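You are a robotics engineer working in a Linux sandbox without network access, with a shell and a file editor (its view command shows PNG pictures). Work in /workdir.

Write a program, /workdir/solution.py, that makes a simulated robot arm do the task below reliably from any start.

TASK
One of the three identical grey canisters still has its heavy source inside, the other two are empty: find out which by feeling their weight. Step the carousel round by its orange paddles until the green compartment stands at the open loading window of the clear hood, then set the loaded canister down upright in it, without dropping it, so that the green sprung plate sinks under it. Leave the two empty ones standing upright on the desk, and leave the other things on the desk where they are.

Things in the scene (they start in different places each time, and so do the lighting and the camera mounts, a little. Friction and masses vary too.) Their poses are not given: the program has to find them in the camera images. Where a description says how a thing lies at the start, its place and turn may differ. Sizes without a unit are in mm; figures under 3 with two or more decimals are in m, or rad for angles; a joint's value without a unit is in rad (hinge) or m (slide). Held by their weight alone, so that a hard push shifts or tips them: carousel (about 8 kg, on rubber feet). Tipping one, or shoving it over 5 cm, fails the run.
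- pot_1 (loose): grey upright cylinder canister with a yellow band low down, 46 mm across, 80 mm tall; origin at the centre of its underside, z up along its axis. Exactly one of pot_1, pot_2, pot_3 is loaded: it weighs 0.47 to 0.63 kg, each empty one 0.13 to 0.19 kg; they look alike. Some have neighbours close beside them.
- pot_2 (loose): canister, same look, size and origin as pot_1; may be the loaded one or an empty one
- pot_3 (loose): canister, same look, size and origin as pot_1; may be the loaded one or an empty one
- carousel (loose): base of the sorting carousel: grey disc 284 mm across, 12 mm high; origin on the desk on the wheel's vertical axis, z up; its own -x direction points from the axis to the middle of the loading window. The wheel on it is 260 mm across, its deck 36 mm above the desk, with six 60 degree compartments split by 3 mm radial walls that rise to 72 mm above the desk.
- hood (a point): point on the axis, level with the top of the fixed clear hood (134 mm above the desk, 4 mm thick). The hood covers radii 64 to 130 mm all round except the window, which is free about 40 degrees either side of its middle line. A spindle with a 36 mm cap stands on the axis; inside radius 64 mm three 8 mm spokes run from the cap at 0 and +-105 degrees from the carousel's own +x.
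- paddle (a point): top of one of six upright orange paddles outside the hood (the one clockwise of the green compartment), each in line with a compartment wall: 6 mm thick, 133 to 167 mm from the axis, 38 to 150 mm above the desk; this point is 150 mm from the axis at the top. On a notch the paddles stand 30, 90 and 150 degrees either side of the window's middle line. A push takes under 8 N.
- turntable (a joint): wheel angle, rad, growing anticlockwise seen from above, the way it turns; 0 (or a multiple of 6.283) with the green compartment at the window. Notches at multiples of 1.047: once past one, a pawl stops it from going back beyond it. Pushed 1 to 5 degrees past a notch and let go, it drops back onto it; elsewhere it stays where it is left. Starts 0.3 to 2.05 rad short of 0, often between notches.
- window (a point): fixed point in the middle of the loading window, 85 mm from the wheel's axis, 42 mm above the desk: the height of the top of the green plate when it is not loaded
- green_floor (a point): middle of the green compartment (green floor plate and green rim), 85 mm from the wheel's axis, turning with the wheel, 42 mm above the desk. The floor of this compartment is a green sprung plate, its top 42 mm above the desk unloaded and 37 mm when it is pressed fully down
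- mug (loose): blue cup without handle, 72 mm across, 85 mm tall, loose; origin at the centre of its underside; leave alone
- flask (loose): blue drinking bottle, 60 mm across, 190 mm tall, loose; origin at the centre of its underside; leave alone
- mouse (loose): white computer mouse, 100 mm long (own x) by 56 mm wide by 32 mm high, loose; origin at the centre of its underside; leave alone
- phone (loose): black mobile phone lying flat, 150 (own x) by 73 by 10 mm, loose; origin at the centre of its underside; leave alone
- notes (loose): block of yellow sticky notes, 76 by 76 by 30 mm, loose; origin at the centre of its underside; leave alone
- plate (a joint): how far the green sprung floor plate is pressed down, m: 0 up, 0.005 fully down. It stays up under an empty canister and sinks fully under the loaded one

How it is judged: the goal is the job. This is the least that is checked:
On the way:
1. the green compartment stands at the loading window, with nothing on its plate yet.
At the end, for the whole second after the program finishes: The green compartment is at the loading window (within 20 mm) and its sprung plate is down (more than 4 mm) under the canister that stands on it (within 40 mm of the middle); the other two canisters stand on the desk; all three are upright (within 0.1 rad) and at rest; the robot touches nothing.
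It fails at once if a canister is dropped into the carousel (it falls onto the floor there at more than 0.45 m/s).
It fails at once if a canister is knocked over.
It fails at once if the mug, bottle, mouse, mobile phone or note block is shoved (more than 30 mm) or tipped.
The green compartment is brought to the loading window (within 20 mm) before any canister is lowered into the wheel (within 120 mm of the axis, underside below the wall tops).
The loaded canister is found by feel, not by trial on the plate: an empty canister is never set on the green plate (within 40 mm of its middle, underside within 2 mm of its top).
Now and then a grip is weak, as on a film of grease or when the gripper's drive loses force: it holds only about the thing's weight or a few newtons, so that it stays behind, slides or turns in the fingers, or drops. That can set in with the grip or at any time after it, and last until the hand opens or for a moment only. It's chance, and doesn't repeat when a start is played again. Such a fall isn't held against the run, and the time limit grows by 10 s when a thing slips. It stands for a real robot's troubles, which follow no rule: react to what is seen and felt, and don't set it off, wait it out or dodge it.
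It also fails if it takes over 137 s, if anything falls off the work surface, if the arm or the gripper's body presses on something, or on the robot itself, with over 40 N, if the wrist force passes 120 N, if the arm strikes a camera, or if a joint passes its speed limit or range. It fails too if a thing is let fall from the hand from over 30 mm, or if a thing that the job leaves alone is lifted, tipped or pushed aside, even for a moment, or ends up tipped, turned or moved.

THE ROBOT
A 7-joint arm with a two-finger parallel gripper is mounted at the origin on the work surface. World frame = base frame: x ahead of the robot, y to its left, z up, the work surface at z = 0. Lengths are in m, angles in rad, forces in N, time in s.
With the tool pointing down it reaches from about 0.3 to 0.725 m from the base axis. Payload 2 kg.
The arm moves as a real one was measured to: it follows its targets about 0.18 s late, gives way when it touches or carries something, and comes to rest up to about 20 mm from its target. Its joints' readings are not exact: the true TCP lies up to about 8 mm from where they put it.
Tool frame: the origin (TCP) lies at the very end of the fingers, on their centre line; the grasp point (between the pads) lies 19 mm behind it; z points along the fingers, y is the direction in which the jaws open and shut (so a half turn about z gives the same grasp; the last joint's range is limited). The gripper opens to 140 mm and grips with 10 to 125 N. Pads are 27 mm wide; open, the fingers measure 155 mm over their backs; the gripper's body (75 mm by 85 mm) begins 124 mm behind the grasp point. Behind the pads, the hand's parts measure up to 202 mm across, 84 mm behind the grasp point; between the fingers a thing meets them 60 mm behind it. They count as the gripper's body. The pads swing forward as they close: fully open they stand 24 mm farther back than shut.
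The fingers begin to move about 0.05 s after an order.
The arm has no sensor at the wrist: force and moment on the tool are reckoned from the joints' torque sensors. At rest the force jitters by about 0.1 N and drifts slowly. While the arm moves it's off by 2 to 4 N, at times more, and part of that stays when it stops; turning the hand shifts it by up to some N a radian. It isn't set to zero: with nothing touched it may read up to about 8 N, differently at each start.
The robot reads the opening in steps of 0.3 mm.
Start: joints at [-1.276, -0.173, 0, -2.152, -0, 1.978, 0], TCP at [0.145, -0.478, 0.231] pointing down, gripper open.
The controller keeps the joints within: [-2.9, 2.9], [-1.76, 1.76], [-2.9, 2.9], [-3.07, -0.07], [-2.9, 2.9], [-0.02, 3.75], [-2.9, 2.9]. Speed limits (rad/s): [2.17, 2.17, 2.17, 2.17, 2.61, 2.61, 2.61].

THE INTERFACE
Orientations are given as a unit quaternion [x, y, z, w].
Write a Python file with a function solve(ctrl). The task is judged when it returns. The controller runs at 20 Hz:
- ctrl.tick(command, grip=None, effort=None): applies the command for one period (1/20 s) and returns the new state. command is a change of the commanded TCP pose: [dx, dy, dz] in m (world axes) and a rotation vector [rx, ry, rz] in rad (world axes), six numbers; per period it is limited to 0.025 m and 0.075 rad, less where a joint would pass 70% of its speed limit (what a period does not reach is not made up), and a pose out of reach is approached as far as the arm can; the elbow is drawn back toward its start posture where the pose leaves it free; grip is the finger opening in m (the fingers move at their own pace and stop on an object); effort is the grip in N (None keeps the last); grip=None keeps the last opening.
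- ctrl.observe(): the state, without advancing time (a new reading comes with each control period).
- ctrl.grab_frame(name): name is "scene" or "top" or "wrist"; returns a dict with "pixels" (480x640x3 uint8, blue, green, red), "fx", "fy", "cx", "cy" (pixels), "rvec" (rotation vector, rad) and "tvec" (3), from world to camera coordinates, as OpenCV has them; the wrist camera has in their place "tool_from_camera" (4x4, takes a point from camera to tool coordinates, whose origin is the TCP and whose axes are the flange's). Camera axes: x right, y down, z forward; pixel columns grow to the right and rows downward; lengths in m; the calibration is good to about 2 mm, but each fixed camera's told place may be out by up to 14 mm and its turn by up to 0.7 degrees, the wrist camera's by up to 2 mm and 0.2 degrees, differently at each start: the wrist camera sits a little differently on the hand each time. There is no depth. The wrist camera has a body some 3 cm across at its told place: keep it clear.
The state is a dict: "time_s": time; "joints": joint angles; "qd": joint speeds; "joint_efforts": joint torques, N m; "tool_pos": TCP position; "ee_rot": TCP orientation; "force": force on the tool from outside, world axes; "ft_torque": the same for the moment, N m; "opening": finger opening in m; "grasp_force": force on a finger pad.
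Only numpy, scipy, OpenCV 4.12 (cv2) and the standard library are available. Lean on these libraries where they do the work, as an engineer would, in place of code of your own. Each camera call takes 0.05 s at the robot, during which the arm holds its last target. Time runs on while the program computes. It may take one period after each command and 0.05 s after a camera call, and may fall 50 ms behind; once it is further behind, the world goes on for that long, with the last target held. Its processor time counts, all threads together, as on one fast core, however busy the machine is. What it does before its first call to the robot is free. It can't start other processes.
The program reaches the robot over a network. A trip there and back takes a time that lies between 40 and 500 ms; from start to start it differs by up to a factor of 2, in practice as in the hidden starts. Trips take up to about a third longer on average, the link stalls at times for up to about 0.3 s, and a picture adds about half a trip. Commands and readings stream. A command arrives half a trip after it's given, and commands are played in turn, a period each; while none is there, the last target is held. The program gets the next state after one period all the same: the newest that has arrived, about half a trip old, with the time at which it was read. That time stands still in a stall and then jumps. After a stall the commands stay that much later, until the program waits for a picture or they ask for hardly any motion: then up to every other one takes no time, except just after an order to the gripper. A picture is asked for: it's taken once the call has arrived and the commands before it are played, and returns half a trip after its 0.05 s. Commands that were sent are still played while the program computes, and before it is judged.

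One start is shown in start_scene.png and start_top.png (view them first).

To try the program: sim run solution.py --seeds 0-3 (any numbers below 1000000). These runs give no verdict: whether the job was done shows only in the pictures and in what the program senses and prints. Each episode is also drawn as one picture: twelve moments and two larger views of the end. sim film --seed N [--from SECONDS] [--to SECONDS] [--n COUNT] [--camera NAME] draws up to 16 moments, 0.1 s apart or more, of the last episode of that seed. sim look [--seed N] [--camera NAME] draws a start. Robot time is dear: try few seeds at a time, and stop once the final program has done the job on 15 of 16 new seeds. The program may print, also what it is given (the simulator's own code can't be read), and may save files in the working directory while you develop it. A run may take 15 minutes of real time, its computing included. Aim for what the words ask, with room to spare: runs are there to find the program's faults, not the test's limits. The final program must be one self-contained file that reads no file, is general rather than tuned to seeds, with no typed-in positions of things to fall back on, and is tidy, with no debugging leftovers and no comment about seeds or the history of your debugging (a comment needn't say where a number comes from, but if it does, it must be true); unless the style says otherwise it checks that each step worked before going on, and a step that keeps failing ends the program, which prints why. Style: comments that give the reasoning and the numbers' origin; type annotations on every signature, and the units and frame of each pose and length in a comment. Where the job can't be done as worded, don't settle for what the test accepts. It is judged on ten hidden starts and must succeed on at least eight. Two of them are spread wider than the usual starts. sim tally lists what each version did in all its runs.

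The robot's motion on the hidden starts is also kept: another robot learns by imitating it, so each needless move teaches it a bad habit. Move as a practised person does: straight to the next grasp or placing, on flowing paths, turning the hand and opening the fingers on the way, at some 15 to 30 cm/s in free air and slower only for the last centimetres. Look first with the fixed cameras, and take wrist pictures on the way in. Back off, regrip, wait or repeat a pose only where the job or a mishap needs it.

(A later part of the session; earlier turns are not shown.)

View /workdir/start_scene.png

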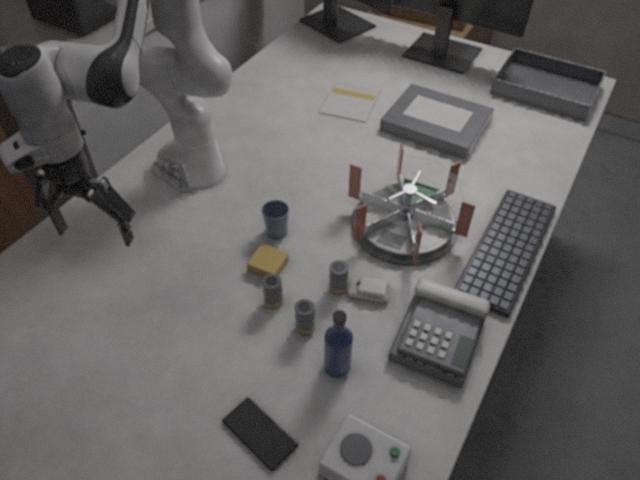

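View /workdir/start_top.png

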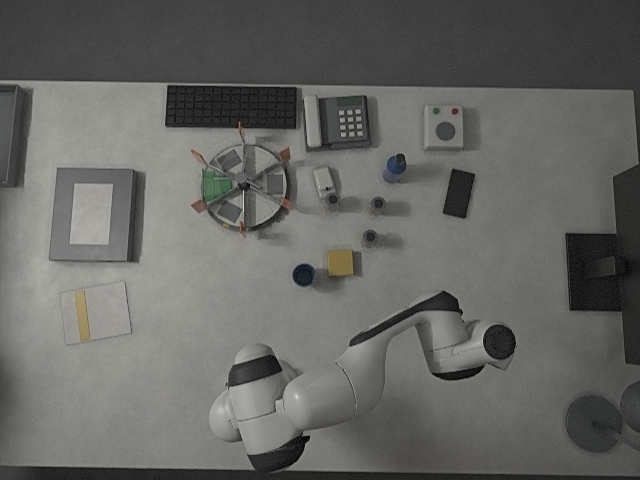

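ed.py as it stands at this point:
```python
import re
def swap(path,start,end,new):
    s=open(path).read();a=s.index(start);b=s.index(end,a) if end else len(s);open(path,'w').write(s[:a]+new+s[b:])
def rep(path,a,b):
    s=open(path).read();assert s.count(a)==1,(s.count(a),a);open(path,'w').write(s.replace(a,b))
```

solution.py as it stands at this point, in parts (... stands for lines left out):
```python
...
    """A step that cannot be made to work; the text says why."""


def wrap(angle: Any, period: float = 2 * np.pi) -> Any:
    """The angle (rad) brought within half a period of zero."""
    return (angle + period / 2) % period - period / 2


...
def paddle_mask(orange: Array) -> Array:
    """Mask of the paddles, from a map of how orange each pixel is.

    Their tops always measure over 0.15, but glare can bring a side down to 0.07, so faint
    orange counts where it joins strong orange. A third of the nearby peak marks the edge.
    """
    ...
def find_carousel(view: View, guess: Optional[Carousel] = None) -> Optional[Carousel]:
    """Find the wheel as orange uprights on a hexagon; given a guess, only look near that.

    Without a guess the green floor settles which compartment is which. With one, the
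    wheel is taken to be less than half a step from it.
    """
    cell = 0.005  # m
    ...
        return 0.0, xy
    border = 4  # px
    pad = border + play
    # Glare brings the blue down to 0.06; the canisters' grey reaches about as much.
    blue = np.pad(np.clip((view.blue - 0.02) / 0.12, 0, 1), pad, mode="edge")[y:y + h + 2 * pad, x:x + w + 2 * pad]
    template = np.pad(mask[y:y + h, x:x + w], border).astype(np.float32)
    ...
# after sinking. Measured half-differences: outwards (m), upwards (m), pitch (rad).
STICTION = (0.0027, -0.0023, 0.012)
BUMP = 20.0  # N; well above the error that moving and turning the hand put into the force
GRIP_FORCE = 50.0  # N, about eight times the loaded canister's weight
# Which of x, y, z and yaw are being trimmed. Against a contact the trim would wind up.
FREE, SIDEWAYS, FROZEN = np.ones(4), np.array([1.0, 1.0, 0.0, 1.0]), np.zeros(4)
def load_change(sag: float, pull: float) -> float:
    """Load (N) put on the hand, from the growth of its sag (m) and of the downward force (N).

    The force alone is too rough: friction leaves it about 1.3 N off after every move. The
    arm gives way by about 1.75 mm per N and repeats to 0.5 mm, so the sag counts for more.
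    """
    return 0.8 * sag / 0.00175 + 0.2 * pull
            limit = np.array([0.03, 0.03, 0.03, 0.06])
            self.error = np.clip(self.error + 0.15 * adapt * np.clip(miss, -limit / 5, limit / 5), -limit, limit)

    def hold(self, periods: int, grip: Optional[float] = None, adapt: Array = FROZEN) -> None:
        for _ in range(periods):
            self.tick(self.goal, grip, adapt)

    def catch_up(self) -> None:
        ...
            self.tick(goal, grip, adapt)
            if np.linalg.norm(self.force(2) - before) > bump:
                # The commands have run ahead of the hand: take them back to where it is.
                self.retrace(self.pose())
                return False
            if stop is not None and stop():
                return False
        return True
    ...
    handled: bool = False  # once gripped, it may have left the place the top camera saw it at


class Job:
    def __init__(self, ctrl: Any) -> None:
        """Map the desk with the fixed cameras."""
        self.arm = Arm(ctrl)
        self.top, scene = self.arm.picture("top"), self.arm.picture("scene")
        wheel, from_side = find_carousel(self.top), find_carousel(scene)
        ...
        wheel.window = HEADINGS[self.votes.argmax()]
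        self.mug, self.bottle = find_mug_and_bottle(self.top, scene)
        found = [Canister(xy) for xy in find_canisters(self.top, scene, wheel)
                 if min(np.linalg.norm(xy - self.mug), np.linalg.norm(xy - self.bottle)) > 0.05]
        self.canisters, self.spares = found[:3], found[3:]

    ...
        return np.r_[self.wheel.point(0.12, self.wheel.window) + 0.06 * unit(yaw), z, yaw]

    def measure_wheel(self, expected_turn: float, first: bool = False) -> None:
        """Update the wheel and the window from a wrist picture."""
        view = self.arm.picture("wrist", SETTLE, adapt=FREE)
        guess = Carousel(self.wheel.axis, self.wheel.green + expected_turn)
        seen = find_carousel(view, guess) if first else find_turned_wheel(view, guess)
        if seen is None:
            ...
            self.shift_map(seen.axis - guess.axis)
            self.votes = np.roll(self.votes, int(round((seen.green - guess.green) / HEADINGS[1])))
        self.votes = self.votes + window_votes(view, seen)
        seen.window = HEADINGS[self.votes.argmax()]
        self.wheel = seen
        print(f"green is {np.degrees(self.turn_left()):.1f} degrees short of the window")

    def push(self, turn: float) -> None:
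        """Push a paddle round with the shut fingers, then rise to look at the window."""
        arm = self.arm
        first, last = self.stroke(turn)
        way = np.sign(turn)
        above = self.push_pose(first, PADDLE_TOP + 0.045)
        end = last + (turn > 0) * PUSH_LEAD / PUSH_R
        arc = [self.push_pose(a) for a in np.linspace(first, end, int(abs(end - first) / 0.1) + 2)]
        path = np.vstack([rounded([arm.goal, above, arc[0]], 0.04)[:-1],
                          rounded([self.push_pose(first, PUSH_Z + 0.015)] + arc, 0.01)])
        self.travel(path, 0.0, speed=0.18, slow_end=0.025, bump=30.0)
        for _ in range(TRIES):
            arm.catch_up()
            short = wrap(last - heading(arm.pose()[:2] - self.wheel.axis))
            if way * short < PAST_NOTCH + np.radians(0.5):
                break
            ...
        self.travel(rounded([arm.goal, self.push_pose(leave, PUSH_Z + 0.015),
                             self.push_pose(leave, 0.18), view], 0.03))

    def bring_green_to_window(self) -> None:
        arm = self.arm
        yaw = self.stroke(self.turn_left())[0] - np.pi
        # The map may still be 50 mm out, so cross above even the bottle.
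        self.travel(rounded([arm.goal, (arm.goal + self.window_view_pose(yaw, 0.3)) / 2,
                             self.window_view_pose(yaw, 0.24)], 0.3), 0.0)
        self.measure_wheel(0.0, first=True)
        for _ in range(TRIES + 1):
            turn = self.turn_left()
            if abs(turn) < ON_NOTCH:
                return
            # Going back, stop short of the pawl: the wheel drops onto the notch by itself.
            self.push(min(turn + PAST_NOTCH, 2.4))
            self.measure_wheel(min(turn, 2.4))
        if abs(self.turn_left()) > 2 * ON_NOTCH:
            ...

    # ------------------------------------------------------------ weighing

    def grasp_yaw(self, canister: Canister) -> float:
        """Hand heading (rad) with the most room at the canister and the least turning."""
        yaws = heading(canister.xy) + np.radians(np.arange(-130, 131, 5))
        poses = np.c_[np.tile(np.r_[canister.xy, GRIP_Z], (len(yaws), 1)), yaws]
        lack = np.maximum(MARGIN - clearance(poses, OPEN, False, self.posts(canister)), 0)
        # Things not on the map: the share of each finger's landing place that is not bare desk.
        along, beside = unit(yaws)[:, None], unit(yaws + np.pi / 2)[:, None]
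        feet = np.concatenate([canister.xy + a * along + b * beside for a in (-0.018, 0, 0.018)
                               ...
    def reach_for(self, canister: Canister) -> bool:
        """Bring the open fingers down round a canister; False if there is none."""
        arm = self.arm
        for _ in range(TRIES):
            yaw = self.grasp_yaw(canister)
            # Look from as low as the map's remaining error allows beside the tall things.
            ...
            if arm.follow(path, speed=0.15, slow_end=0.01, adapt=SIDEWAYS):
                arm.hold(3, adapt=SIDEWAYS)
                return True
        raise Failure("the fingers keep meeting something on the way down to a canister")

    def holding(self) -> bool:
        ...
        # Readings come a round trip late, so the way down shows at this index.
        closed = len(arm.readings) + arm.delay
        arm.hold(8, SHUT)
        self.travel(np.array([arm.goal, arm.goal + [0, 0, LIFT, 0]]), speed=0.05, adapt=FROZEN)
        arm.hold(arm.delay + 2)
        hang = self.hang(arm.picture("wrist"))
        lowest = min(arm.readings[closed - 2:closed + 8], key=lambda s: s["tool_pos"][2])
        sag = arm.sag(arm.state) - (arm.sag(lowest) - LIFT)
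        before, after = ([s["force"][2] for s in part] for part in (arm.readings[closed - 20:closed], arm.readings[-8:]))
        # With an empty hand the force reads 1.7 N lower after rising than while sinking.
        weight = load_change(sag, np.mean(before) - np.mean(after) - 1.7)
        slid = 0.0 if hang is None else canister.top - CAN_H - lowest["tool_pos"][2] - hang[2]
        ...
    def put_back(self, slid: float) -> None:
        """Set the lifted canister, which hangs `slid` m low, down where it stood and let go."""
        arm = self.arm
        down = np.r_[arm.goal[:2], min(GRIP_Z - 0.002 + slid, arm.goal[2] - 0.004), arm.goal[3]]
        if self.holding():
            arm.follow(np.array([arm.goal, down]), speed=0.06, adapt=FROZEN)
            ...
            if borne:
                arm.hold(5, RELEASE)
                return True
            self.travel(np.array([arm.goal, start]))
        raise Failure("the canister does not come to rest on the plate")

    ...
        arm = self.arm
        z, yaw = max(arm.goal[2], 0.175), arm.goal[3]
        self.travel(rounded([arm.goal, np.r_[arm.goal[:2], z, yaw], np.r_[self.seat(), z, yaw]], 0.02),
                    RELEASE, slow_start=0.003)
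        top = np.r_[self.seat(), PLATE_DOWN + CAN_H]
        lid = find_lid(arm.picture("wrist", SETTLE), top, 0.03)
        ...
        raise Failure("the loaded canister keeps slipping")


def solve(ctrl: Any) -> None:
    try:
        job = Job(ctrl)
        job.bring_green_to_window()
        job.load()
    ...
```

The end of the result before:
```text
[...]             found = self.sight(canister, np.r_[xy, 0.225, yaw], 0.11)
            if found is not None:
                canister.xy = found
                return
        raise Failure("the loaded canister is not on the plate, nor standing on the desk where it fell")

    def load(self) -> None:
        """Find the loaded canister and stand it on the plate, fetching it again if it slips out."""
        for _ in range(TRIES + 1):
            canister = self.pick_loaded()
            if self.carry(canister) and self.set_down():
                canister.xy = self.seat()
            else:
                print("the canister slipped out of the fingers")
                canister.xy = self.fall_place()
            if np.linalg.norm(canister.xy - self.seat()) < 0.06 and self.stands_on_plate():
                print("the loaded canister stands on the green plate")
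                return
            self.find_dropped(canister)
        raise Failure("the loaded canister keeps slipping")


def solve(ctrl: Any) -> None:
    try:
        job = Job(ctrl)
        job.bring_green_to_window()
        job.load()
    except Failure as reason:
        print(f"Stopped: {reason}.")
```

```bash
cd /workdir; cat > e11.py <<'E'
from ed import *
rep('p1.py',"Their tops always measure over 0.15, but glare can bring a side down to 0.07, so faint","Their tops measure well over 0.15, but glare can bring a side below 0.1, so faint")
rep('p1.py',"# Glare brings the blue down to 0.06; the canisters' grey reaches about as much.","# Saturating early keeps a blue washed out by glare from counting as a hole.")
rep('p1.py',"def wrap(angle: Any, period: float = 2 * np.pi) -> Any:\n    \"\"\"The angle (rad) brought within half a period of zero.\"\"\"\n    return (angle + period / 2) % period - period / 2","def wrap(angle: Any) -> Any:\n    \"\"\"The angle (rad) brought within half a turn of zero.\"\"\"\n    return (angle + np.pi) % (2 * np.pi) - np.pi")
rep('p1.py',"With one, the\n    wheel is taken to be less than half a step from it.","With one, the\n    wheel is taken not to have turned since.")
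f='p2.py'
rep(f,"                self.retrace(self.pose())\n","                self.retrace(self.pose())\n                self.catch_up()\n")
rep(f,"""The force alone is too rough: friction leaves it about 1.3 N off after every move. The
    arm gives way by about 1.75 mm per N and repeats to 0.5 mm, so the sag counts for more.""","""The force alone is too rough: friction leaves it some 1.3 N off after a move. The sag
    repeats to about 0.5 mm and so counts for more. It was measured at about 10 mm under a
    loaded canister and 3 mm under an empty one, which makes 1.75 mm per N.""")
swap(f,'        view = self.arm.picture("wrist", SETTLE, adapt=FREE)\n        guess','        if first:','''        arm = self.arm
        guess = Carousel(self.wheel.axis, self.wheel.green + expected_turn)
        for attempt in range(TRIES):
            if attempt:  # glare and what the fingers hide both change with the viewpoint
                self.travel(np.array([arm.goal, arm.goal + np.r_[0.025 * unit(arm.goal[3]), 0.02, 0.0]]))
            view = arm.picture("wrist", SETTLE, adapt=FREE)
            seen = find_carousel(view, guess) if first else find_turned_wheel(view, guess)
            if seen is not None:
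                break
        else:
            raise Failure("the carousel's paddles were not found in the wrist pictures")
''')
rep(f,"        seen.window = HEADINGS[self.votes.argmax()]\n","        if self.votes.max() < 0.2:  # one mark seen clearly gives 0.4 or more\n            raise Failure(\"the marks that show where the window is were not seen\")\n        seen.window = HEADINGS[self.votes.argmax()]\n")
rep(f,'"""Update the wheel and the window from a wrist picture."""','"""Update the wheel, due to have turned by so many rad, and the window from a wrist picture."""')
rep(f,"def grasp_yaw(self, canister: Canister) -> float:\n        \"\"\"Hand heading (rad) with the most room at the canister and the least turning.\"\"\"","def grasp_yaw(self, canister: Canister, blocked: list[float]) -> float:\n        \"\"\"Hand heading (rad) with the most room and the least turning, away from blocked ones.\"\"\"")
swap(f,"        # Things not on the map","    def sight",'''        # Things not on the map: the share of the fingers' landing places that differs from
        # the desk by more than a shadow does.
        along, beside = unit(yaws)[:, None], unit(yaws + np.pi / 2)[:, None]
        feet = np.concatenate([canister.xy + a * along + b * beside for a in (-0.018, 0, 0.018)
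                               for b in (-0.06, -0.05, -0.04, 0.04, 0.05, 0.06)], axis=1)
        grey = self.top.sample(self.top.grey, at_height(feet, 0.04), 1.0)
        contrast = np.abs(np.log(grey / np.percentile(grey, 65) + 0.01))
        clutter = np.clip((contrast - 0.35) / 0.3, 0, 1).mean(axis=1)
        turning = np.abs(yaws - self.arm.goal[3]) + 0.4 * np.abs(yaws - wrap(self.wheel.window - np.pi))
        shunned = sum(np.cos(yaws - yaw) ** 4 for yaw in blocked)
        return float(yaws[(200 * lack + 6 * clutter + 4 * shunned + turning).argmin()])

''')
swap(f,"        for _ in range(TRIES):\n            yaw = self.grasp_yaw",'        raise Failure("the fingers keep','''        blocked: list[float] = []
        for _ in range(TRIES):
            yaw = self.grasp_yaw(canister, blocked)
            # Look from as low as the map's remaining error allows beside the tall things.
            looks = np.array([np.r_[canister.xy, z, yaw] for z in np.arange(0.12, 0.23, 0.015)])
            roomy = clearance(looks, OPEN, False, self.posts(canister)) > 0.018
            look = looks[roomy.argmax() if roomy.any() else -1]
            xy = self.sight(canister, look, 0.03)
            if xy is None:
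                xy = self.sight(canister, look + [0, 0, 0.05, 0], 0.05)
            if xy is None:
                return False
            if not canister.handled:
                self.shift_map(xy - canister.xy)
            canister.xy, canister.handled = xy, True
            # A top that looks high means that the hand is lower than its joints say.
            z = GRIP_Z + np.clip(0.7 * (canister.top - CAN_H), 0.0, 0.006)
            path = rounded([arm.goal, np.r_[xy, CAN_H + 0.015, yaw], np.r_[xy, z, yaw]], 0.02)
            if arm.follow(path, speed=0.15, slow_end=0.01, adapt=SIDEWAYS):
                arm.hold(3, adapt=SIDEWAYS)
                return True
            blocked.append(yaw)
''')
rep(f,"        self.travel(np.array([arm.goal, arm.goal + [0, 0, LIFT, 0]]), speed=0.05, adapt=FROZEN)","        self.travel(np.array([arm.goal, arm.goal + [0, 0, LIFT, 0]]), speed=0.05, adapt=FROZEN, bump=JOLT)")
rep(f,"        down = np.r_[arm.goal[:2], min(GRIP_Z - 0.002 + slid, arm.goal[2] - 0.004), arm.goal[3]]","        down = arm.goal - [0, 0, max(LIFT + 0.002 - slid, 0.004), 0]")
rep(f,"            self.travel(np.array([arm.goal, start]))","            self.travel(np.array([arm.goal, start]), bump=JOLT)")
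rep(f,"RELEASE, slow_start=0.003)","RELEASE, slow_start=0.003, bump=JOLT)")
rep(f,"slow_end=0.025, bump=30.0)","slow_end=0.025, bump=JOLT)")
rep(f,"GRIP_FORCE = 50.0","JOLT = 40.0  # N; the same limit for moves that make or leave a contact on purpose\nGRIP_FORCE = 50.0")
rep(f,"        before, after = ([s[\"force\"][2] for s in part] for part in (arm.readings[closed - 20:closed], arm.readings[-8:]))\n","        before = [s[\"force\"][2] for s in arm.readings[closed - 20:closed]]\n        after = [s[\"force\"][2] for s in arm.readings[-8:]]\n")
rep(f,"            # Going back, stop short of the pawl: the wheel drops onto the notch by itself.\n","            # From either side, end just past the notch. The wrist can follow 2.4 rad at a time.\n")
rep(f,'''    def bring_green_to_window(self) -> None:
''','''    def bring_green_to_window(self) -> None:
        """Turn the wheel until a picture shows green on the window's notch."""
''')
rep(f,'''class Job:
''','''class Job:
    """The map of the desk, and the steps of the task."""

''')
rep(f,'''def solve(ctrl: Any) -> None:
''','''def solve(ctrl: Any) -> None:
    """Do the task; a step that keeps failing ends the program with its reason."""
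''')
rep(f,'''adapt: Array = FROZEN) -> None:
        for _ in range(periods)''','''adapt: Array = FROZEN) -> None:
        """Keep the present target, optionally ordering a finger opening `grip` (m)."""
        for _ in range(periods)''')
rep(f,'''        print(f"green is {np.degrees(self.turn_left()):.1f} degrees short of the window")''','''        print(f"turn left to the window: {np.degrees(self.turn_left()):.1f} degrees")''')
rep(f,"if min(np.linalg.norm(xy - self.mug), np.linalg.norm(xy - self.bottle)) > 0.05]","if min(np.linalg.norm(xy - self.mug), np.linalg.norm(xy - self.bottle)) > 0.05]")
E
python3 e11.py; cat > mk.sh <<'E'
cat p1.py p2.py | grep -v "# DBG" | grep -v "^ *\(fit_paddles.p\|find_lid.s\|find_lid.flat\) = " > solution.py; cat p1.py p2.py wrap.py > dev.py
E
sh mk.sh; sed -n 300,560p solution.py; awk 'length>115' solution.py
```

```bash
cd /workdir; sed -n 560,830p solution.py
```

```text
    """World xy (m) of likely canisters, the most likely first."""
    grid = desk_grid(0.0015)
    grid = grid[grid[:, 0, 0] < 0.8]
    likeness = lid_likeness(top, grid)
    peaks = (likeness == maximum_filter(likeness, 15)) & (likeness > 0.2)
    spots, likeness = grid[peaks], likeness[peaks]
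    around = unit(np.arange(16) * np.pi / 8)
    lid, ring, beyond = (top.sample(top.grey, at_height(spots[:, None] + r * around, CAN_H), 1.0)
                         for r in (0.010, 0.0175, 0.045))
    tint = top.sample(top.blue, at_height(spots[:, None] + 0.018 * around, CAN_H)).mean(axis=1)
    darker = 1 - np.percentile(ring, 80, axis=1) / (np.percentile(beyond, 70, axis=1) + 0.01)
    uneven = (ring.std(axis=1) + lid.std(axis=1)) / (ring.mean(axis=1) + 0.05)
    # A true one is also an even grey, darker than the desk, and shows its band unless hidden.
    score = (likeness + 3 * np.minimum(darker, 0.15) - 1.5 * np.maximum(uneven - 0.15, 0)
             - 2 * np.maximum(np.abs(tint) - 0.1, 0) + 4 * np.clip(band_strength(top, spots, 0.002), 0, 0.04)
             + 2 * np.clip(band_strength(scene, spots, 0.015), 0, 0.08))
    score[(np.linalg.norm(spots - wheel.axis, axis=1) < 0.155) | (np.linalg.norm(spots, axis=1) > 0.78)] = 0
    found: list[Array] = []
    for i in np.argsort(-score)[:np.sum(score > 0.65)]:
        if all(np.linalg.norm(spots[i] - other) > 2 * CAN_R for other in found):
            found.append(spots[i])
    return found


def outline(view: View, xy: Array, shape: tuple) -> Array:
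    """Mask of an upright round thing, given as (height, radius) rings, standing at xy (m)."""
    around = unit(np.linspace(0, 2 * np.pi, 24, endpoint=False))
    px = view.project(np.vstack([at_height(xy + r * around, z) for z, r in shape]))
    mask = np.zeros(view.grey.shape, np.uint8)
    cv2.fillConvexPoly(mask, cv2.convexHull(np.round(px * 16).astype(np.int32)), 1, shift=4)
    return mask


def match_outline(view: View, xy: Array, shape: tuple, play: int) -> tuple[float, Array]:
    """Slide an outline up to `play` px over the blue near xy; the best score and its world xy (m)."""
    mask = outline(view, xy, shape)
    x, y, w, h = cv2.boundingRect(mask)
    if w == 0:
        return 0.0, xy
    border = 4  # px
    pad = border + play
    # Saturating early keeps a blue washed out by glare from counting as a hole.
    blue = np.pad(np.clip((view.blue - 0.02) / 0.12, 0, 1), pad, mode="edge")[y:y + h + 2 * pad, x:x + w + 2 * pad]
    template = np.pad(mask[y:y + h, x:x + w], border).astype(np.float32)
    score = (cv2.matchTemplate(blue, template, cv2.TM_CCOEFF_NORMED)
             + 0.3 * cv2.matchTemplate(blue, template, cv2.TM_CCORR) / template.sum())
    _, best, _, place = cv2.minMaxLoc(score)
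    z = shape[-1][0] / 2
    return best, view.locate(view.project(np.r_[xy, z]) + place - play, z)


def find_mug_and_bottle(top: View, scene: View) -> tuple[Array, Array]:
    """World xy (m) of the two blue things; the side view tells the tall one from the short."""
    blue = cv2.GaussianBlur(np.clip(top.blue, 0, 0.3), (0, 0), 5)
    rows, columns = np.nonzero((blue == maximum_filter(blue, 17)) & (blue > 0.03))
    spots = top.locate(np.c_[columns, rows], 0.06)[np.argsort(-blue[rows, columns])]
    spots = spots[(np.linalg.norm(spots, axis=1) < 0.9) & (spots[:, 0] > 0)][:10]
    mugs, bottles = [], []
    for xy, (shape, fits) in itertools.product(spots, ((MUG_SHAPE, mugs), (BOTTLE_SHAPE, bottles))):
        score, place = match_outline(top, xy, shape, 8)
        fits.append((score + match_outline(scene, place, shape, 14)[0], place))
    pairs = [(a[0] + b[0], a[1], b[1]) for a in mugs for b in bottles if np.linalg.norm(a[1] - b[1]) > 0.06]
    if not pairs:
        raise Failure("the mug and the bottle were not both found, so no path is known to be clear")
    return max(pairs, key=lambda pair: pair[0])[1:]


def find_lid(view: View, guess: Array, reach: float, drop: float = 0.0,
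             not_at: Sequence[Array] = ()) -> Optional[Array]:
    """World centre (m) of a canister's top in a wrist picture.

    It is sought within `reach` m of the guess and up to `drop` m below it, as two
    concentric circles, the lid's edge and the rim. Glare can make the lid lighter than
    the ring, so only the edges' direction counts. Their size gives the distance.
    """
    cell = 0.0007  # m
    n = int((reach + 0.03) / cell)
    span = np.arange(-n, n + 1) * cell
    grid = guess[:2] + np.stack(np.meshgrid(span, span, indexing="ij"), axis=-1)
    flat = np.log(cv2.GaussianBlur(view.sample(view.grey, at_height(grid, guess[2])), (0, 0), 1.0) + 0.1)
    gx, gy = np.gradient(flat)
    power = gx ** 2 + gy ** 2 + 0.012 ** 2  # the floor keeps pixel noise from voting
    along, across = (gx ** 2 - gy ** 2) / power, 2 * gx * gy / power
    local = grid[n - 38:n + 39, n - 38:n + 39] - guess[:2]
    radius, angle = np.linalg.norm(local, axis=-1), heading(local)
    distance = view.origin[2] - guess[2]
    allowed = np.linalg.norm(grid - guess[:2], axis=-1) < reach
    for xy in not_at:
        allowed &= np.linalg.norm(grid - xy, axis=-1) > CAN_R
    best = (0.0, guess[:2], 1.0)
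    for lower in np.arange(-0.008, drop + 0.009, 0.008):
        scale = distance / (distance + lower)
        rings = [np.exp(-((radius - r * scale) / cell) ** 2) for r in (LID_R, RIM_R)]
        kernel = sum(ring / ring.sum() for ring in rings) / 2
        score = (cv2.filter2D(along, -1, kernel * np.cos(2 * angle))
                 + cv2.filter2D(across, -1, kernel * np.sin(2 * angle)))
        score *= allowed
        if score.max() > best[0]:
            best = (score.max(), grid.reshape(-1, 2)[score.argmax()], scale)
    likeness, centre, scale = best
    if likeness < 0.42:  # true ones score 0.55 or more, clutter up to 0.35
        return None
    # Refine on the steepest point of each ray across either circle.
    rays = unit(np.linspace(0, 2 * np.pi, 60, endpoint=False))
    steps = np.linspace(-0.0015, 0.0015, 21)
    edges, radii, weights = [], [], []
    for r in (LID_R, RIM_R):
        lines = centre + rays[:, None] * (r * scale + steps)[:, None]
        index = (lines - grid[0, 0]) / cell
        slope = np.abs(sum(map_coordinates(g, [index[..., 0], index[..., 1]], order=3) * rays[:, k:k + 1]
                           for k, g in enumerate((gx, gy))))
        edges.append(lines[np.arange(len(rays)), slope.argmax(axis=1)])
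        radii.append(np.full(len(rays), r))
        # The rim is faceted and partly lost against the wall, so it counts for less.
        weights.append(np.clip(slope.max(axis=1) / 0.03, 0, 1) * (1.0 if r == LID_R else 0.4))
    edge, true_radius, weight = np.vstack(edges), np.concatenate(radii), np.concatenate(weights)
    fit = least_squares(lambda p: weight * (np.linalg.norm(edge - p[:2], axis=1) - p[2] * true_radius),
                        np.r_[centre, scale], loss="cauchy", f_scale=0.0002, x_scale=[1, 1, 50]).x
    return view.origin + (np.r_[fit[:2], guess[2]] - view.origin) / fit[2]


# ---------------------------------------------------------------- paths

GRIP_Z = 0.046  # m, TCP above a canister's underside: over the mouse, the notes and the walls
OPEN = 0.074  # m, 14 mm of play on each side of a canister
YAW_LEVER = 0.22  # m of path that a turn of 1 rad counts as; keeps the wrist under 1.3 rad/s
MARGIN = 0.03  # m, clearance beyond which an obstacle no longer matters


def clearance(poses: Array, opening: float, loaded: bool, posts: Array) -> Array:
    """Gap (m) between the hand and the nearest post, for each pose.

    Posts are upright cylinders, rows of [x, y, radius, height] in m. The hand is a stack
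    of boxes, rows of [underside above the TCP, half x, half y] in the tool frame, in m:
    pads, linkage (31 mm outside the opening, as at 202 against 140), body, camera and wrist.
    """
    boxes = [(0.0, 0.014, opening / 2 + 0.009), (0.05, 0.02, max(opening / 2 + 0.033, 0.068)),
             (0.14, 0.04, 0.045), (0.2, 0.09, 0.06)]
    if loaded:
        boxes.append((-GRIP_Z - 0.015, CAN_R, CAN_R))  # 15 mm spare in case it slides
    low, half_x, half_y = np.array(boxes).T[:, :, None, None]
    dx, dy = (posts[:, k] - poses[:, k, None] for k in range(2))
    c, s = np.cos(poses[:, 3, None]), np.sin(poses[:, 3, None])
    side = np.hypot(np.maximum(np.abs(c * dx + s * dy) - half_x, 0),
                    np.maximum(np.abs(c * dy - s * dx) - half_y, 0)) - posts[:, 2]
    over = poses[:, 2, None] + low - posts[:, 3]
    gap = np.where((side > 0) & (over > 0), np.hypot(side, over), np.maximum(side, over))
    return gap.min(axis=(0, 2))


def lengths(path: Array) -> Array:
    """Distance (m) along a path of poses, turning included."""
    return np.r_[0.0, np.cumsum(np.linalg.norm(np.diff(path, axis=0) * [1, 1, 1, YAW_LEVER], axis=1))]


def resample(path: Array, at: Array) -> Array:
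    """The poses at the given distances (m) along a path."""
    along = lengths(path)
    return np.column_stack([np.interp(at, along, column) for column in path.T])


def rounded(corners: list, blend: float = 0.07) -> Array:
    """A path through poses, each inner corner cut by a curve up to `blend` m long each way."""
    points = np.array(corners, float)
    points = points[np.r_[True, np.diff(lengths(points)) > 1e-5]]
    legs = np.diff(lengths(points))
    t = np.linspace(0, 1, 13)[:, None]
    path = [points[:1]]
    for i in range(1, len(points) - 1):
        # The first and the last leg have one corner only, so it may use most of them.
        before = min(blend / legs[i - 1], 0.9 if i == 1 else 0.5)
        after = min(blend / legs[i], 0.9 if i == len(points) - 2 else 0.5)
        path.append(points[i] + (1 - t) ** 2 * before * (points[i - 1] - points[i])
                    + t ** 2 * after * (points[i + 1] - points[i]))
    return np.vstack(path + [points[-1:]])


def route(start: Array, goal: Array, opening: float, loaded: bool, posts: Array,
          floor: float, gate: Optional[Array] = None) -> Array:
    """The shortest of a family of arcs (up, across, down) that keeps clear of the posts.

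    It crosses with the TCP at least `floor` m up, through the world xy `gate` (m) if that
    helps, and comes straight down at the end. With a load low arcs are preferred, as a
    canister that slips then has less far to fall.
    """
    lowest = max(floor, goal[2] + 0.03)
    vias = [(0.5, 0.0)] + list(itertools.product((0.25, 0.5, 0.75), (-0.14, -0.08, -0.04, 0.04, 0.08, 0.14)))
    tails = [[goal[:2]]] + ([] if gate is None else [[gate, goal[:2]]])
    options = []
    for z, (share, offset), tail in itertools.product(np.arange(lowest, max(lowest + 0.01, 0.28), 0.03), vias, tails):
        rise = np.r_[start[:2], max(z, start[2]), start[3]]
        ahead = [np.r_[xy, z, goal[3]] for xy in tail]
        across = ahead[0] - rise
        via = rise + share * across + np.r_[offset * unit(heading(across) + np.pi / 2), 0, 0]
        corners = [start, rise] + ([via] if offset else []) + ahead + [goal]
        options.append((lengths(np.array(corners))[-1] + loaded * 2 * (z - lowest), corners))
    # What is tight at either end anyway is not held against a route.
    ends = np.minimum(clearance(np.array([start, goal]), opening, loaded, posts) - 0.002, MARGIN)
    best, best_cost = np.array([start, goal]), np.inf
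    for length, corners in sorted(options, key=lambda option: option[0]):
        if length > best_cost:
            break
        path = rounded(corners)
        at = np.linspace(0, lengths(path)[-1], 60)
        poses = resample(path, at)
        from_ends = np.linalg.norm(poses[:, None, :2] - [start[:2], goal[:2]], axis=2)
        wanted = np.minimum((ends + 0.5 * from_ends).min(axis=1), MARGIN)
        lack = (wanted - clearance(poses, opening, loaded, posts)).max()
        # Stay within the arm's reach, which shrinks with height.
        reach = np.linalg.norm(poses[:, :2], axis=1)
        stretch = max(min(0.31, reach[0], reach[-1]) - reach.min(),
                      (reach - np.minimum(0.81 - 0.5 * poses[:, 2], max(0.7, reach[0], reach[-1]))).max())
        cost = length + 20 * max(lack, 0) + 10 * max(stretch, 0)
        if cost < best_cost:
            best, best_cost = path, cost
    return best


# ---------------------------------------------------------------- arm

DT = 0.05  # s, one control period
LAG = 0.18  # s, how late the arm follows
SETTLE = 6  # periods after a move until the hand is within about 2 mm of rest
SPEED, ACCELERATION = 0.27, 0.7  # m/s and m/s^2 in free air
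# Joint friction leaves the hand off its target, to one side after rising and to the other
# after sinking. Measured half-differences: outwards (m), upwards (m), pitch (rad).
STICTION = (0.0027, -0.0023, 0.012)
BUMP = 20.0  # N; well above the error that moving and turning the hand put into the force
JOLT = 40.0  # N; the same limit for moves that make or leave a contact on purpose
GRIP_FORCE = 50.0  # N, about eight times the loaded canister's weight
# Which of x, y, z and yaw are being trimmed. Against a contact the trim would wind up.
FREE, SIDEWAYS, FROZEN = np.ones(4), np.array([1.0, 1.0, 0.0, 1.0]), np.zeros(4)


def timed(path: Array, speed: float, slow_start: float, slow_end: float) -> Array:
    """One pose per period along a path, at 5 cm/s over its first and last so many m."""
    total = lengths(path)[-1]
    at = np.linspace(0, total, max(int(total / 0.002), 4))
    step = max(at[1], 1e-6)
    poses = resample(path, at)
    bend = np.linalg.norm(np.gradient(np.gradient(poses[:, :3], step, axis=0), step, axis=0), axis=1)
    limit = np.minimum(speed, np.sqrt(ACCELERATION / (np.convolve(bend, np.ones(3) / 3, "same") + 1e-6)))
    limit = np.where((at < slow_start) | (at > total - slow_end), np.minimum(limit, 0.05), limit)
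    limit[[0, -1]] = 0.0
    # No faster anywhere than allows braking to every other point's limit.
    v = np.sqrt((limit ** 2 + 2 * ACCELERATION * np.abs(at[:, None] - at)).min(axis=1))
    times = np.r_[0.0, np.cumsum(2 * step / (v[1:] + v[:-1]))]
    progress = np.interp(np.arange(-1, times[-1] / DT + 3) * DT, times, at)
    return resample(path, np.convolve(progress, np.ones(3) / 3, "valid"))


def load_change(sag: float, pull: float) -> float:
    """Load (N) put on the hand, from the growth of its sag (m) and of the downward force (N).

    The force alone is too rough: friction leaves it some 1.3 N off after a move. The sag
    repeats to about 0.5 mm and so counts for more. It was measured at about 10 mm under a
    loaded canister and 3 mm under an empty one, which makes 1.75 mm per N.
    """
    return 0.8 * sag / 0.00175 + 0.2 * pull


    for z, (share, offset), tail in itertools.product(np.arange(lowest, max(lowest + 0.01, 0.28), 0.03), vias, tails):
```

```text

class Arm:
    """Follows paths of poses, and trims out the arm's sag and friction as it goes."""

    def __init__(self, ctrl: Any) -> None:
        self.ctrl = ctrl
        self.state = ctrl.observe()
        self.goal = self.pose()  # the pose asked for just now
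        self.sent = self.goal.copy()  # the sum of all commands, as a pose
        self.sent_turn = Rotation.from_euler("z", self.goal[3])
        self.error = np.zeros(4)  # estimate of where the arm rests, less its target
        self.trim = np.zeros(4)  # the same, smoothed, as taken off the commands
        self.rising = 0.0  # 1 after moving up, -1 after moving down
        self.expected = [self.goal.copy()]  # where a merely late arm would be, per period
        self.delay = 8  # periods for a network round trip; timed at each picture
        self.readings = [self.state]

    def pose(self) -> Array:
        """The latest reading as a pose, its yaw within half a turn of the arm's heading."""
        position = self.state["tool_pos"]
        yaw = heading(Rotation.from_quat(self.state["ee_rot"]).apply([1, 0, 0]))
        return np.r_[position, heading(position) + wrap(yaw - heading(position))]

    def tick(self, goal: Array, grip: Optional[float] = None, adapt: Array = FREE) -> None:
        """One period towards a pose."""
        self.rising = float(np.clip(self.rising + np.clip((goal[2] - self.goal[2]) / 0.001, -0.7, 0.7), -1, 1))
        self.goal = np.array(goal, float)
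        self.trim += 0.35 * (self.error - self.trim)
        outward = unit(heading(goal))
        target = self.goal - self.trim
        sent = target - self.rising * np.r_[STICTION[0] * outward, STICTION[1], 0.0]
        turn = (Rotation.from_rotvec(self.rising * STICTION[2] * np.array([-outward[1], outward[0], 0.0]))
                * Rotation.from_euler("z", sent[3]))
        command = np.r_[(sent - self.sent)[:3], (turn * self.sent_turn.inv()).as_rotvec()]
        self.sent, self.sent_turn = sent, turn
        self.state = self.ctrl.tick(command, grip, None if grip is None else GRIP_FORCE)
        self.readings.append(self.state)
        self.expected.append(self.expected[-1] + (target - self.expected[-1]) * DT / (LAG + DT))
        if adapt.any():
            # The reading is a round trip old, give or take a stall. Comparing it with the
            # nearest pose expected about then keeps that doubt out of the estimate.
            then = np.array(self.expected[-self.delay - 8:][:11])
            then = resample(then, np.linspace(0, lengths(then)[-1], 120))
            miss = self.pose() - self.error - then
            miss = miss[np.linalg.norm(miss * [1, 1, 1, YAW_LEVER], axis=1).argmin()]
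            limit = np.array([0.03, 0.03, 0.03, 0.06])
            self.error = np.clip(self.error + 0.15 * adapt * np.clip(miss, -limit / 5, limit / 5), -limit, limit)

    def hold(self, periods: int, grip: Optional[float] = None, adapt: Array = FROZEN) -> None:
        """Keep the present target, optionally ordering a finger opening `grip` (m)."""
        for _ in range(periods):
            self.tick(self.goal, grip, adapt)

    def catch_up(self) -> None:
        """Hold until the readings show the end of the last move."""
        self.hold(self.delay + 4)
        for _ in range(12):
            if np.abs(self.state["qd"][[1, 3, 5]]).max() < 0.02:
                break
            self.hold(1)

    def force(self, periods: int = 3) -> Array:
        """Mean force (N, world axes) over the last readings."""
        return np.mean([s["force"] for s in self.readings[-periods:]], axis=0)

    def sag(self, reading: dict) -> float:
        """How far (m) a reading lies below the present target, friction allowed for."""
        return float(self.goal[2] - self.trim[2] - reading["tool_pos"][2])

    def follow(self, path: Array, grip: Optional[float] = None, speed: float = SPEED,
               slow_start: float = 0.0, slow_end: float = 0.0, adapt: Array = FREE,
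               bump: float = BUMP, stop: Optional[Callable[[], bool]] = None) -> bool:
        """Run along a path (see `timed`); False if `stop` or a force of `bump` N cut it short."""
        before = self.force()
        for goal in timed(path, speed, slow_start, slow_end):
            self.tick(goal, grip, adapt)
            if np.linalg.norm(self.force(2) - before) > bump:
                # The commands have run ahead of the hand: take them back to where it is.
                self.retrace(self.pose())
                self.catch_up()
                return False
            if stop is not None and stop():
                return False
        return True

    def retrace(self, pose: Array) -> None:
        """Take the target back to a pose as fast as the controller allows."""
        path = np.array([self.goal, pose])
        periods = int(lengths(path)[-1] / 0.014) + 1
        for goal in np.linspace(path[0], path[1], periods + 1)[1:]:
            self.tick(goal, adapt=FROZEN)

    def picture(self, name: str, settle: int = 0, adapt: Array = FROZEN) -> View:
        """A picture, after `settle` periods in which the arm's lag runs out."""
        self.hold(settle, adapt=adapt)
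        asked = self.state["time_s"]
        frame = self.ctrl.grab_frame(name)
        self.state = self.ctrl.observe()
        self.readings.append(self.state)
        # The call takes one and a half round trips and a period; a stall only lengthens it.
        trip = (self.state["time_s"] - asked - DT) / 1.5
        self.delay = int(np.clip(round(trip / DT), 1, self.delay + 2))
        self.expected = [self.goal - self.trim]
        self.error += adapt * (self.pose() - self.expected[0] - self.error)
        return View(frame, self.state if name == "wrist" else None)


# ---------------------------------------------------------------- the job

PUSH_R, PUSH_Z = 0.159, 0.122  # m: fingers 15 mm outside the hood, 28 mm down the paddle
PUSH_BACK = 0.012  # m from the TCP to the middle of the pushed paddle, as felt at the notches
PUSH_LEAD = 0.005  # m ordered beyond the end, as the arm gives way under the notch's resistance
PAST_NOTCH = np.radians(2.5)  # within the 1 to 5 degrees from which the wheel drops back
ON_NOTCH = np.radians(3.5)  # 5 mm at the plate; the pictures are good to about 2 degrees
HEAVY = 3.2  # N, midway between the heaviest empty (1.9) and the lightest loaded (4.6)
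LIFT = 0.022  # m; clear of the desk, yet harmless if the grip fails
EMPTY = (0.7, 2.7)  # N, an empty one's 1.3 to 1.9 with the error of weighing
SHUT = 0.03  # m, the opening ordered to grip a canister
RELEASE = 0.066  # m; 10 mm a side keeps the fingers well inside the window's edges
TRIES = 3


@dataclass
class Canister:
    xy: Array  # world, m
    top: float = CAN_H  # m, world height of its top as the wrist camera judges it
    weight: Optional[float] = None  # N
    lifts: int = 0
    handled: bool = False  # once gripped, it may have left the place the top camera saw it at


class Job:
    """The map of the desk, and the steps of the task."""

    def __init__(self, ctrl: Any) -> None:
        """Map the desk with the fixed cameras."""
        self.arm = Arm(ctrl)
        self.top, scene = self.arm.picture("top"), self.arm.picture("scene")
        wheel, from_side = find_carousel(self.top), find_carousel(scene)
        if wheel is None:
            raise Failure("the carousel was not found in the top picture")
        if from_side is not None:
            scene.shift(wheel.axis - from_side.axis)
        self.wheel = wheel
        self.votes = 0.5 * window_votes(self.top, wheel)  # half weight: the marks are 5 px long
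        # The wheel starts 0.3 to 2.05 rad short; allow 0.2 rad more either way.
        self.votes -= np.clip(np.abs(wrap(HEADINGS - wheel.green - 1.175)) - 1.075, 0, 0.5)
        wheel.window = HEADINGS[self.votes.argmax()]
        self.mug, self.bottle = find_mug_and_bottle(self.top, scene)
        found = [Canister(xy) for xy in find_canisters(self.top, scene, wheel)
                 if min(np.linalg.norm(xy - self.mug), np.linalg.norm(xy - self.bottle)) > 0.05]
        self.canisters, self.spares = found[:3], found[3:]

    def shift_map(self, offset: Array) -> None:
        """Move what the top camera placed by its error (m), as the wrist camera shows it."""
        self.top.shift(offset)
        self.mug, self.bottle = self.mug + offset, self.bottle + offset
        for canister in self.canisters + self.spares:
            if not canister.handled:
                canister.xy = canister.xy + offset

    def posts(self, but: Optional[Canister] = None) -> Array:
        """The tall things on the desk as cylinders: rows of world [x, y, radius, height], m."""
        wheel = self.wheel
        rows = [(self.bottle, 0.030, 0.15), (self.bottle, 0.016, 0.19), (self.mug, 0.036, 0.085),
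                (wheel.axis, 0.13, 0.072), (wheel.axis, 0.018, 0.142)]
        rows += [(c.xy, CAN_R, CAN_H) for c in self.canisters if c is not but]
        rows += [(wheel.point(r, a), 0.009, PADDLE_TOP) for r in (0.142, 0.158) for a in wheel.paddles()]
        rows += [(wheel.point(0.097, wheel.window + a), 0.033, 0.134)
                 for a in np.radians(np.linspace(60, 300, 11))]
        return np.array([[*xy, radius, height] for xy, radius, height in rows])

    def travel(self, path: Array, grip: Optional[float] = None, **how: Any) -> None:
        """Follow a path on which nothing should be met."""
        if not self.arm.follow(path, grip, **how):
            raise Failure("the hand met something unseen on its way")

    # ------------------------------------------------------------ turning the wheel

    def turn_left(self) -> float:
        """Turn (rad) that brings green to the window; the pawl allows going back under a step."""
        return float((self.wheel.window - self.wheel.green + 0.9) % (2 * np.pi) - 0.9)

    def push_pose(self, angle: float, z: float = PUSH_Z) -> Array:
        """Pose on the paddles' circle at a world heading, the backs of the fingers along it."""
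        return np.r_[self.wheel.point(PUSH_R, angle), z, angle - np.pi]

    def stroke(self, turn: float) -> tuple[float, float]:
        """World headings (rad) at which the fingers begin and end a push of `turn` rad."""
        back = np.sign(turn) * PUSH_BACK / PUSH_R
        best, best_cost = (0.0, 0.0), np.inf
        for paddle in self.wheel.paddles() % (2 * np.pi):
            # Begin 20 mm behind the paddle.
            first, last = paddle - back - np.sign(turn) * 0.02 / PUSH_R, paddle + turn - back
            poses = np.array([self.push_pose(a) for a in np.linspace(first, last, 12)])
            reach = np.linalg.norm(poses[:, :2], axis=1)
            lack = MARGIN - clearance(poses, 0.0, False, self.posts()[:3]).min()
            twist = np.abs(poses[:, 3] - heading(poses)).max()
            cost = (abs(wrap((first + last) / 2 - self.wheel.window)) + 100 * max(lack, 0)
                    + 50 * max(0.33 - reach.min(), reach.max() - 0.69, 0) + 10 * max(twist - 2.4, 0))
            if cost < best_cost:
                best, best_cost = (first, last), cost
        return best

    def window_view_pose(self, yaw: float, z: float) -> Array:
        """Pose with the camera, which rides 67 mm behind the TCP, over the window's marks."""
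        return np.r_[self.wheel.point(0.12, self.wheel.window) + 0.06 * unit(yaw), z, yaw]

    def measure_wheel(self, expected_turn: float, first: bool = False) -> None:
        """Update the wheel, due to have turned by so many rad, and the window from a wrist picture."""
        arm = self.arm
        guess = Carousel(self.wheel.axis, self.wheel.green + expected_turn)
        for attempt in range(TRIES):
            if attempt:  # glare and what the fingers hide both change with the viewpoint
                self.travel(np.array([arm.goal, arm.goal + np.r_[0.025 * unit(arm.goal[3]), 0.02, 0.0]]))
            view = arm.picture("wrist", SETTLE, adapt=FREE)
            seen = find_carousel(view, guess) if first else find_turned_wheel(view, guess)
            if seen is not None:
                break
        else:
            raise Failure("the carousel's paddles were not found in the wrist pictures")
        if first:
            self.shift_map(seen.axis - guess.axis)
            self.votes = np.roll(self.votes, int(round((seen.green - guess.green) / HEADINGS[1])))
        self.votes = self.votes + window_votes(view, seen)
        if self.votes.max() < 0.2:  # one mark seen clearly gives 0.4 or more
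            raise Failure("the marks that show where the window is were not seen")
        seen.window = HEADINGS[self.votes.argmax()]
        self.wheel = seen
        print(f"turn left to the window: {np.degrees(self.turn_left()):.1f} degrees")

    def push(self, turn: float) -> None:
        """Push a paddle round with the shut fingers, then rise to look at the window."""
        arm = self.arm
        first, last = self.stroke(turn)
        way = np.sign(turn)
        above = self.push_pose(first, PADDLE_TOP + 0.045)
        end = last + (turn > 0) * PUSH_LEAD / PUSH_R
        arc = [self.push_pose(a) for a in np.linspace(first, end, int(abs(end - first) / 0.1) + 2)]
        path = np.vstack([rounded([arm.goal, above, arc[0]], 0.04)[:-1],
                          rounded([self.push_pose(first, PUSH_Z + 0.015)] + arc, 0.01)])
        self.travel(path, 0.0, speed=0.18, slow_end=0.025, bump=JOLT)
        for _ in range(TRIES):
            arm.catch_up()
            short = wrap(last - heading(arm.pose()[:2] - self.wheel.axis))
            if way * short < PAST_NOTCH + np.radians(0.5):
                break
            # The notch resists more than was allowed for.
            end += 0.8 * short
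            self.travel(np.array([arm.goal, self.push_pose(end)]), speed=0.05, adapt=FROZEN)
        # Ease off the paddle while rising, and lean in so that the camera has three in view.
        leave = last - way * 0.012 / PUSH_R
        view = np.r_[self.wheel.point(0.125, leave), 0.205, leave - np.pi]
        self.travel(rounded([arm.goal, self.push_pose(leave, PUSH_Z + 0.015),
                             self.push_pose(leave, 0.18), view], 0.03))

    def bring_green_to_window(self) -> None:
        """Turn the wheel until a picture shows green on the window's notch."""
        arm = self.arm
        yaw = self.stroke(self.turn_left())[0] - np.pi
        # The map may still be 50 mm out, so cross above even the bottle.
        self.travel(rounded([arm.goal, (arm.goal + self.window_view_pose(yaw, 0.3)) / 2,
                             self.window_view_pose(yaw, 0.24)], 0.3), 0.0)
        self.measure_wheel(0.0, first=True)
        for _ in range(TRIES + 1):
            turn = self.turn_left()
            if abs(turn) < ON_NOTCH:
                return
            # From either side, end just past the notch. The wrist can follow 2.4 rad at a time.
            self.push(min(turn + PAST_NOTCH, 2.4))
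            self.measure_wheel(min(turn, 2.4))
```

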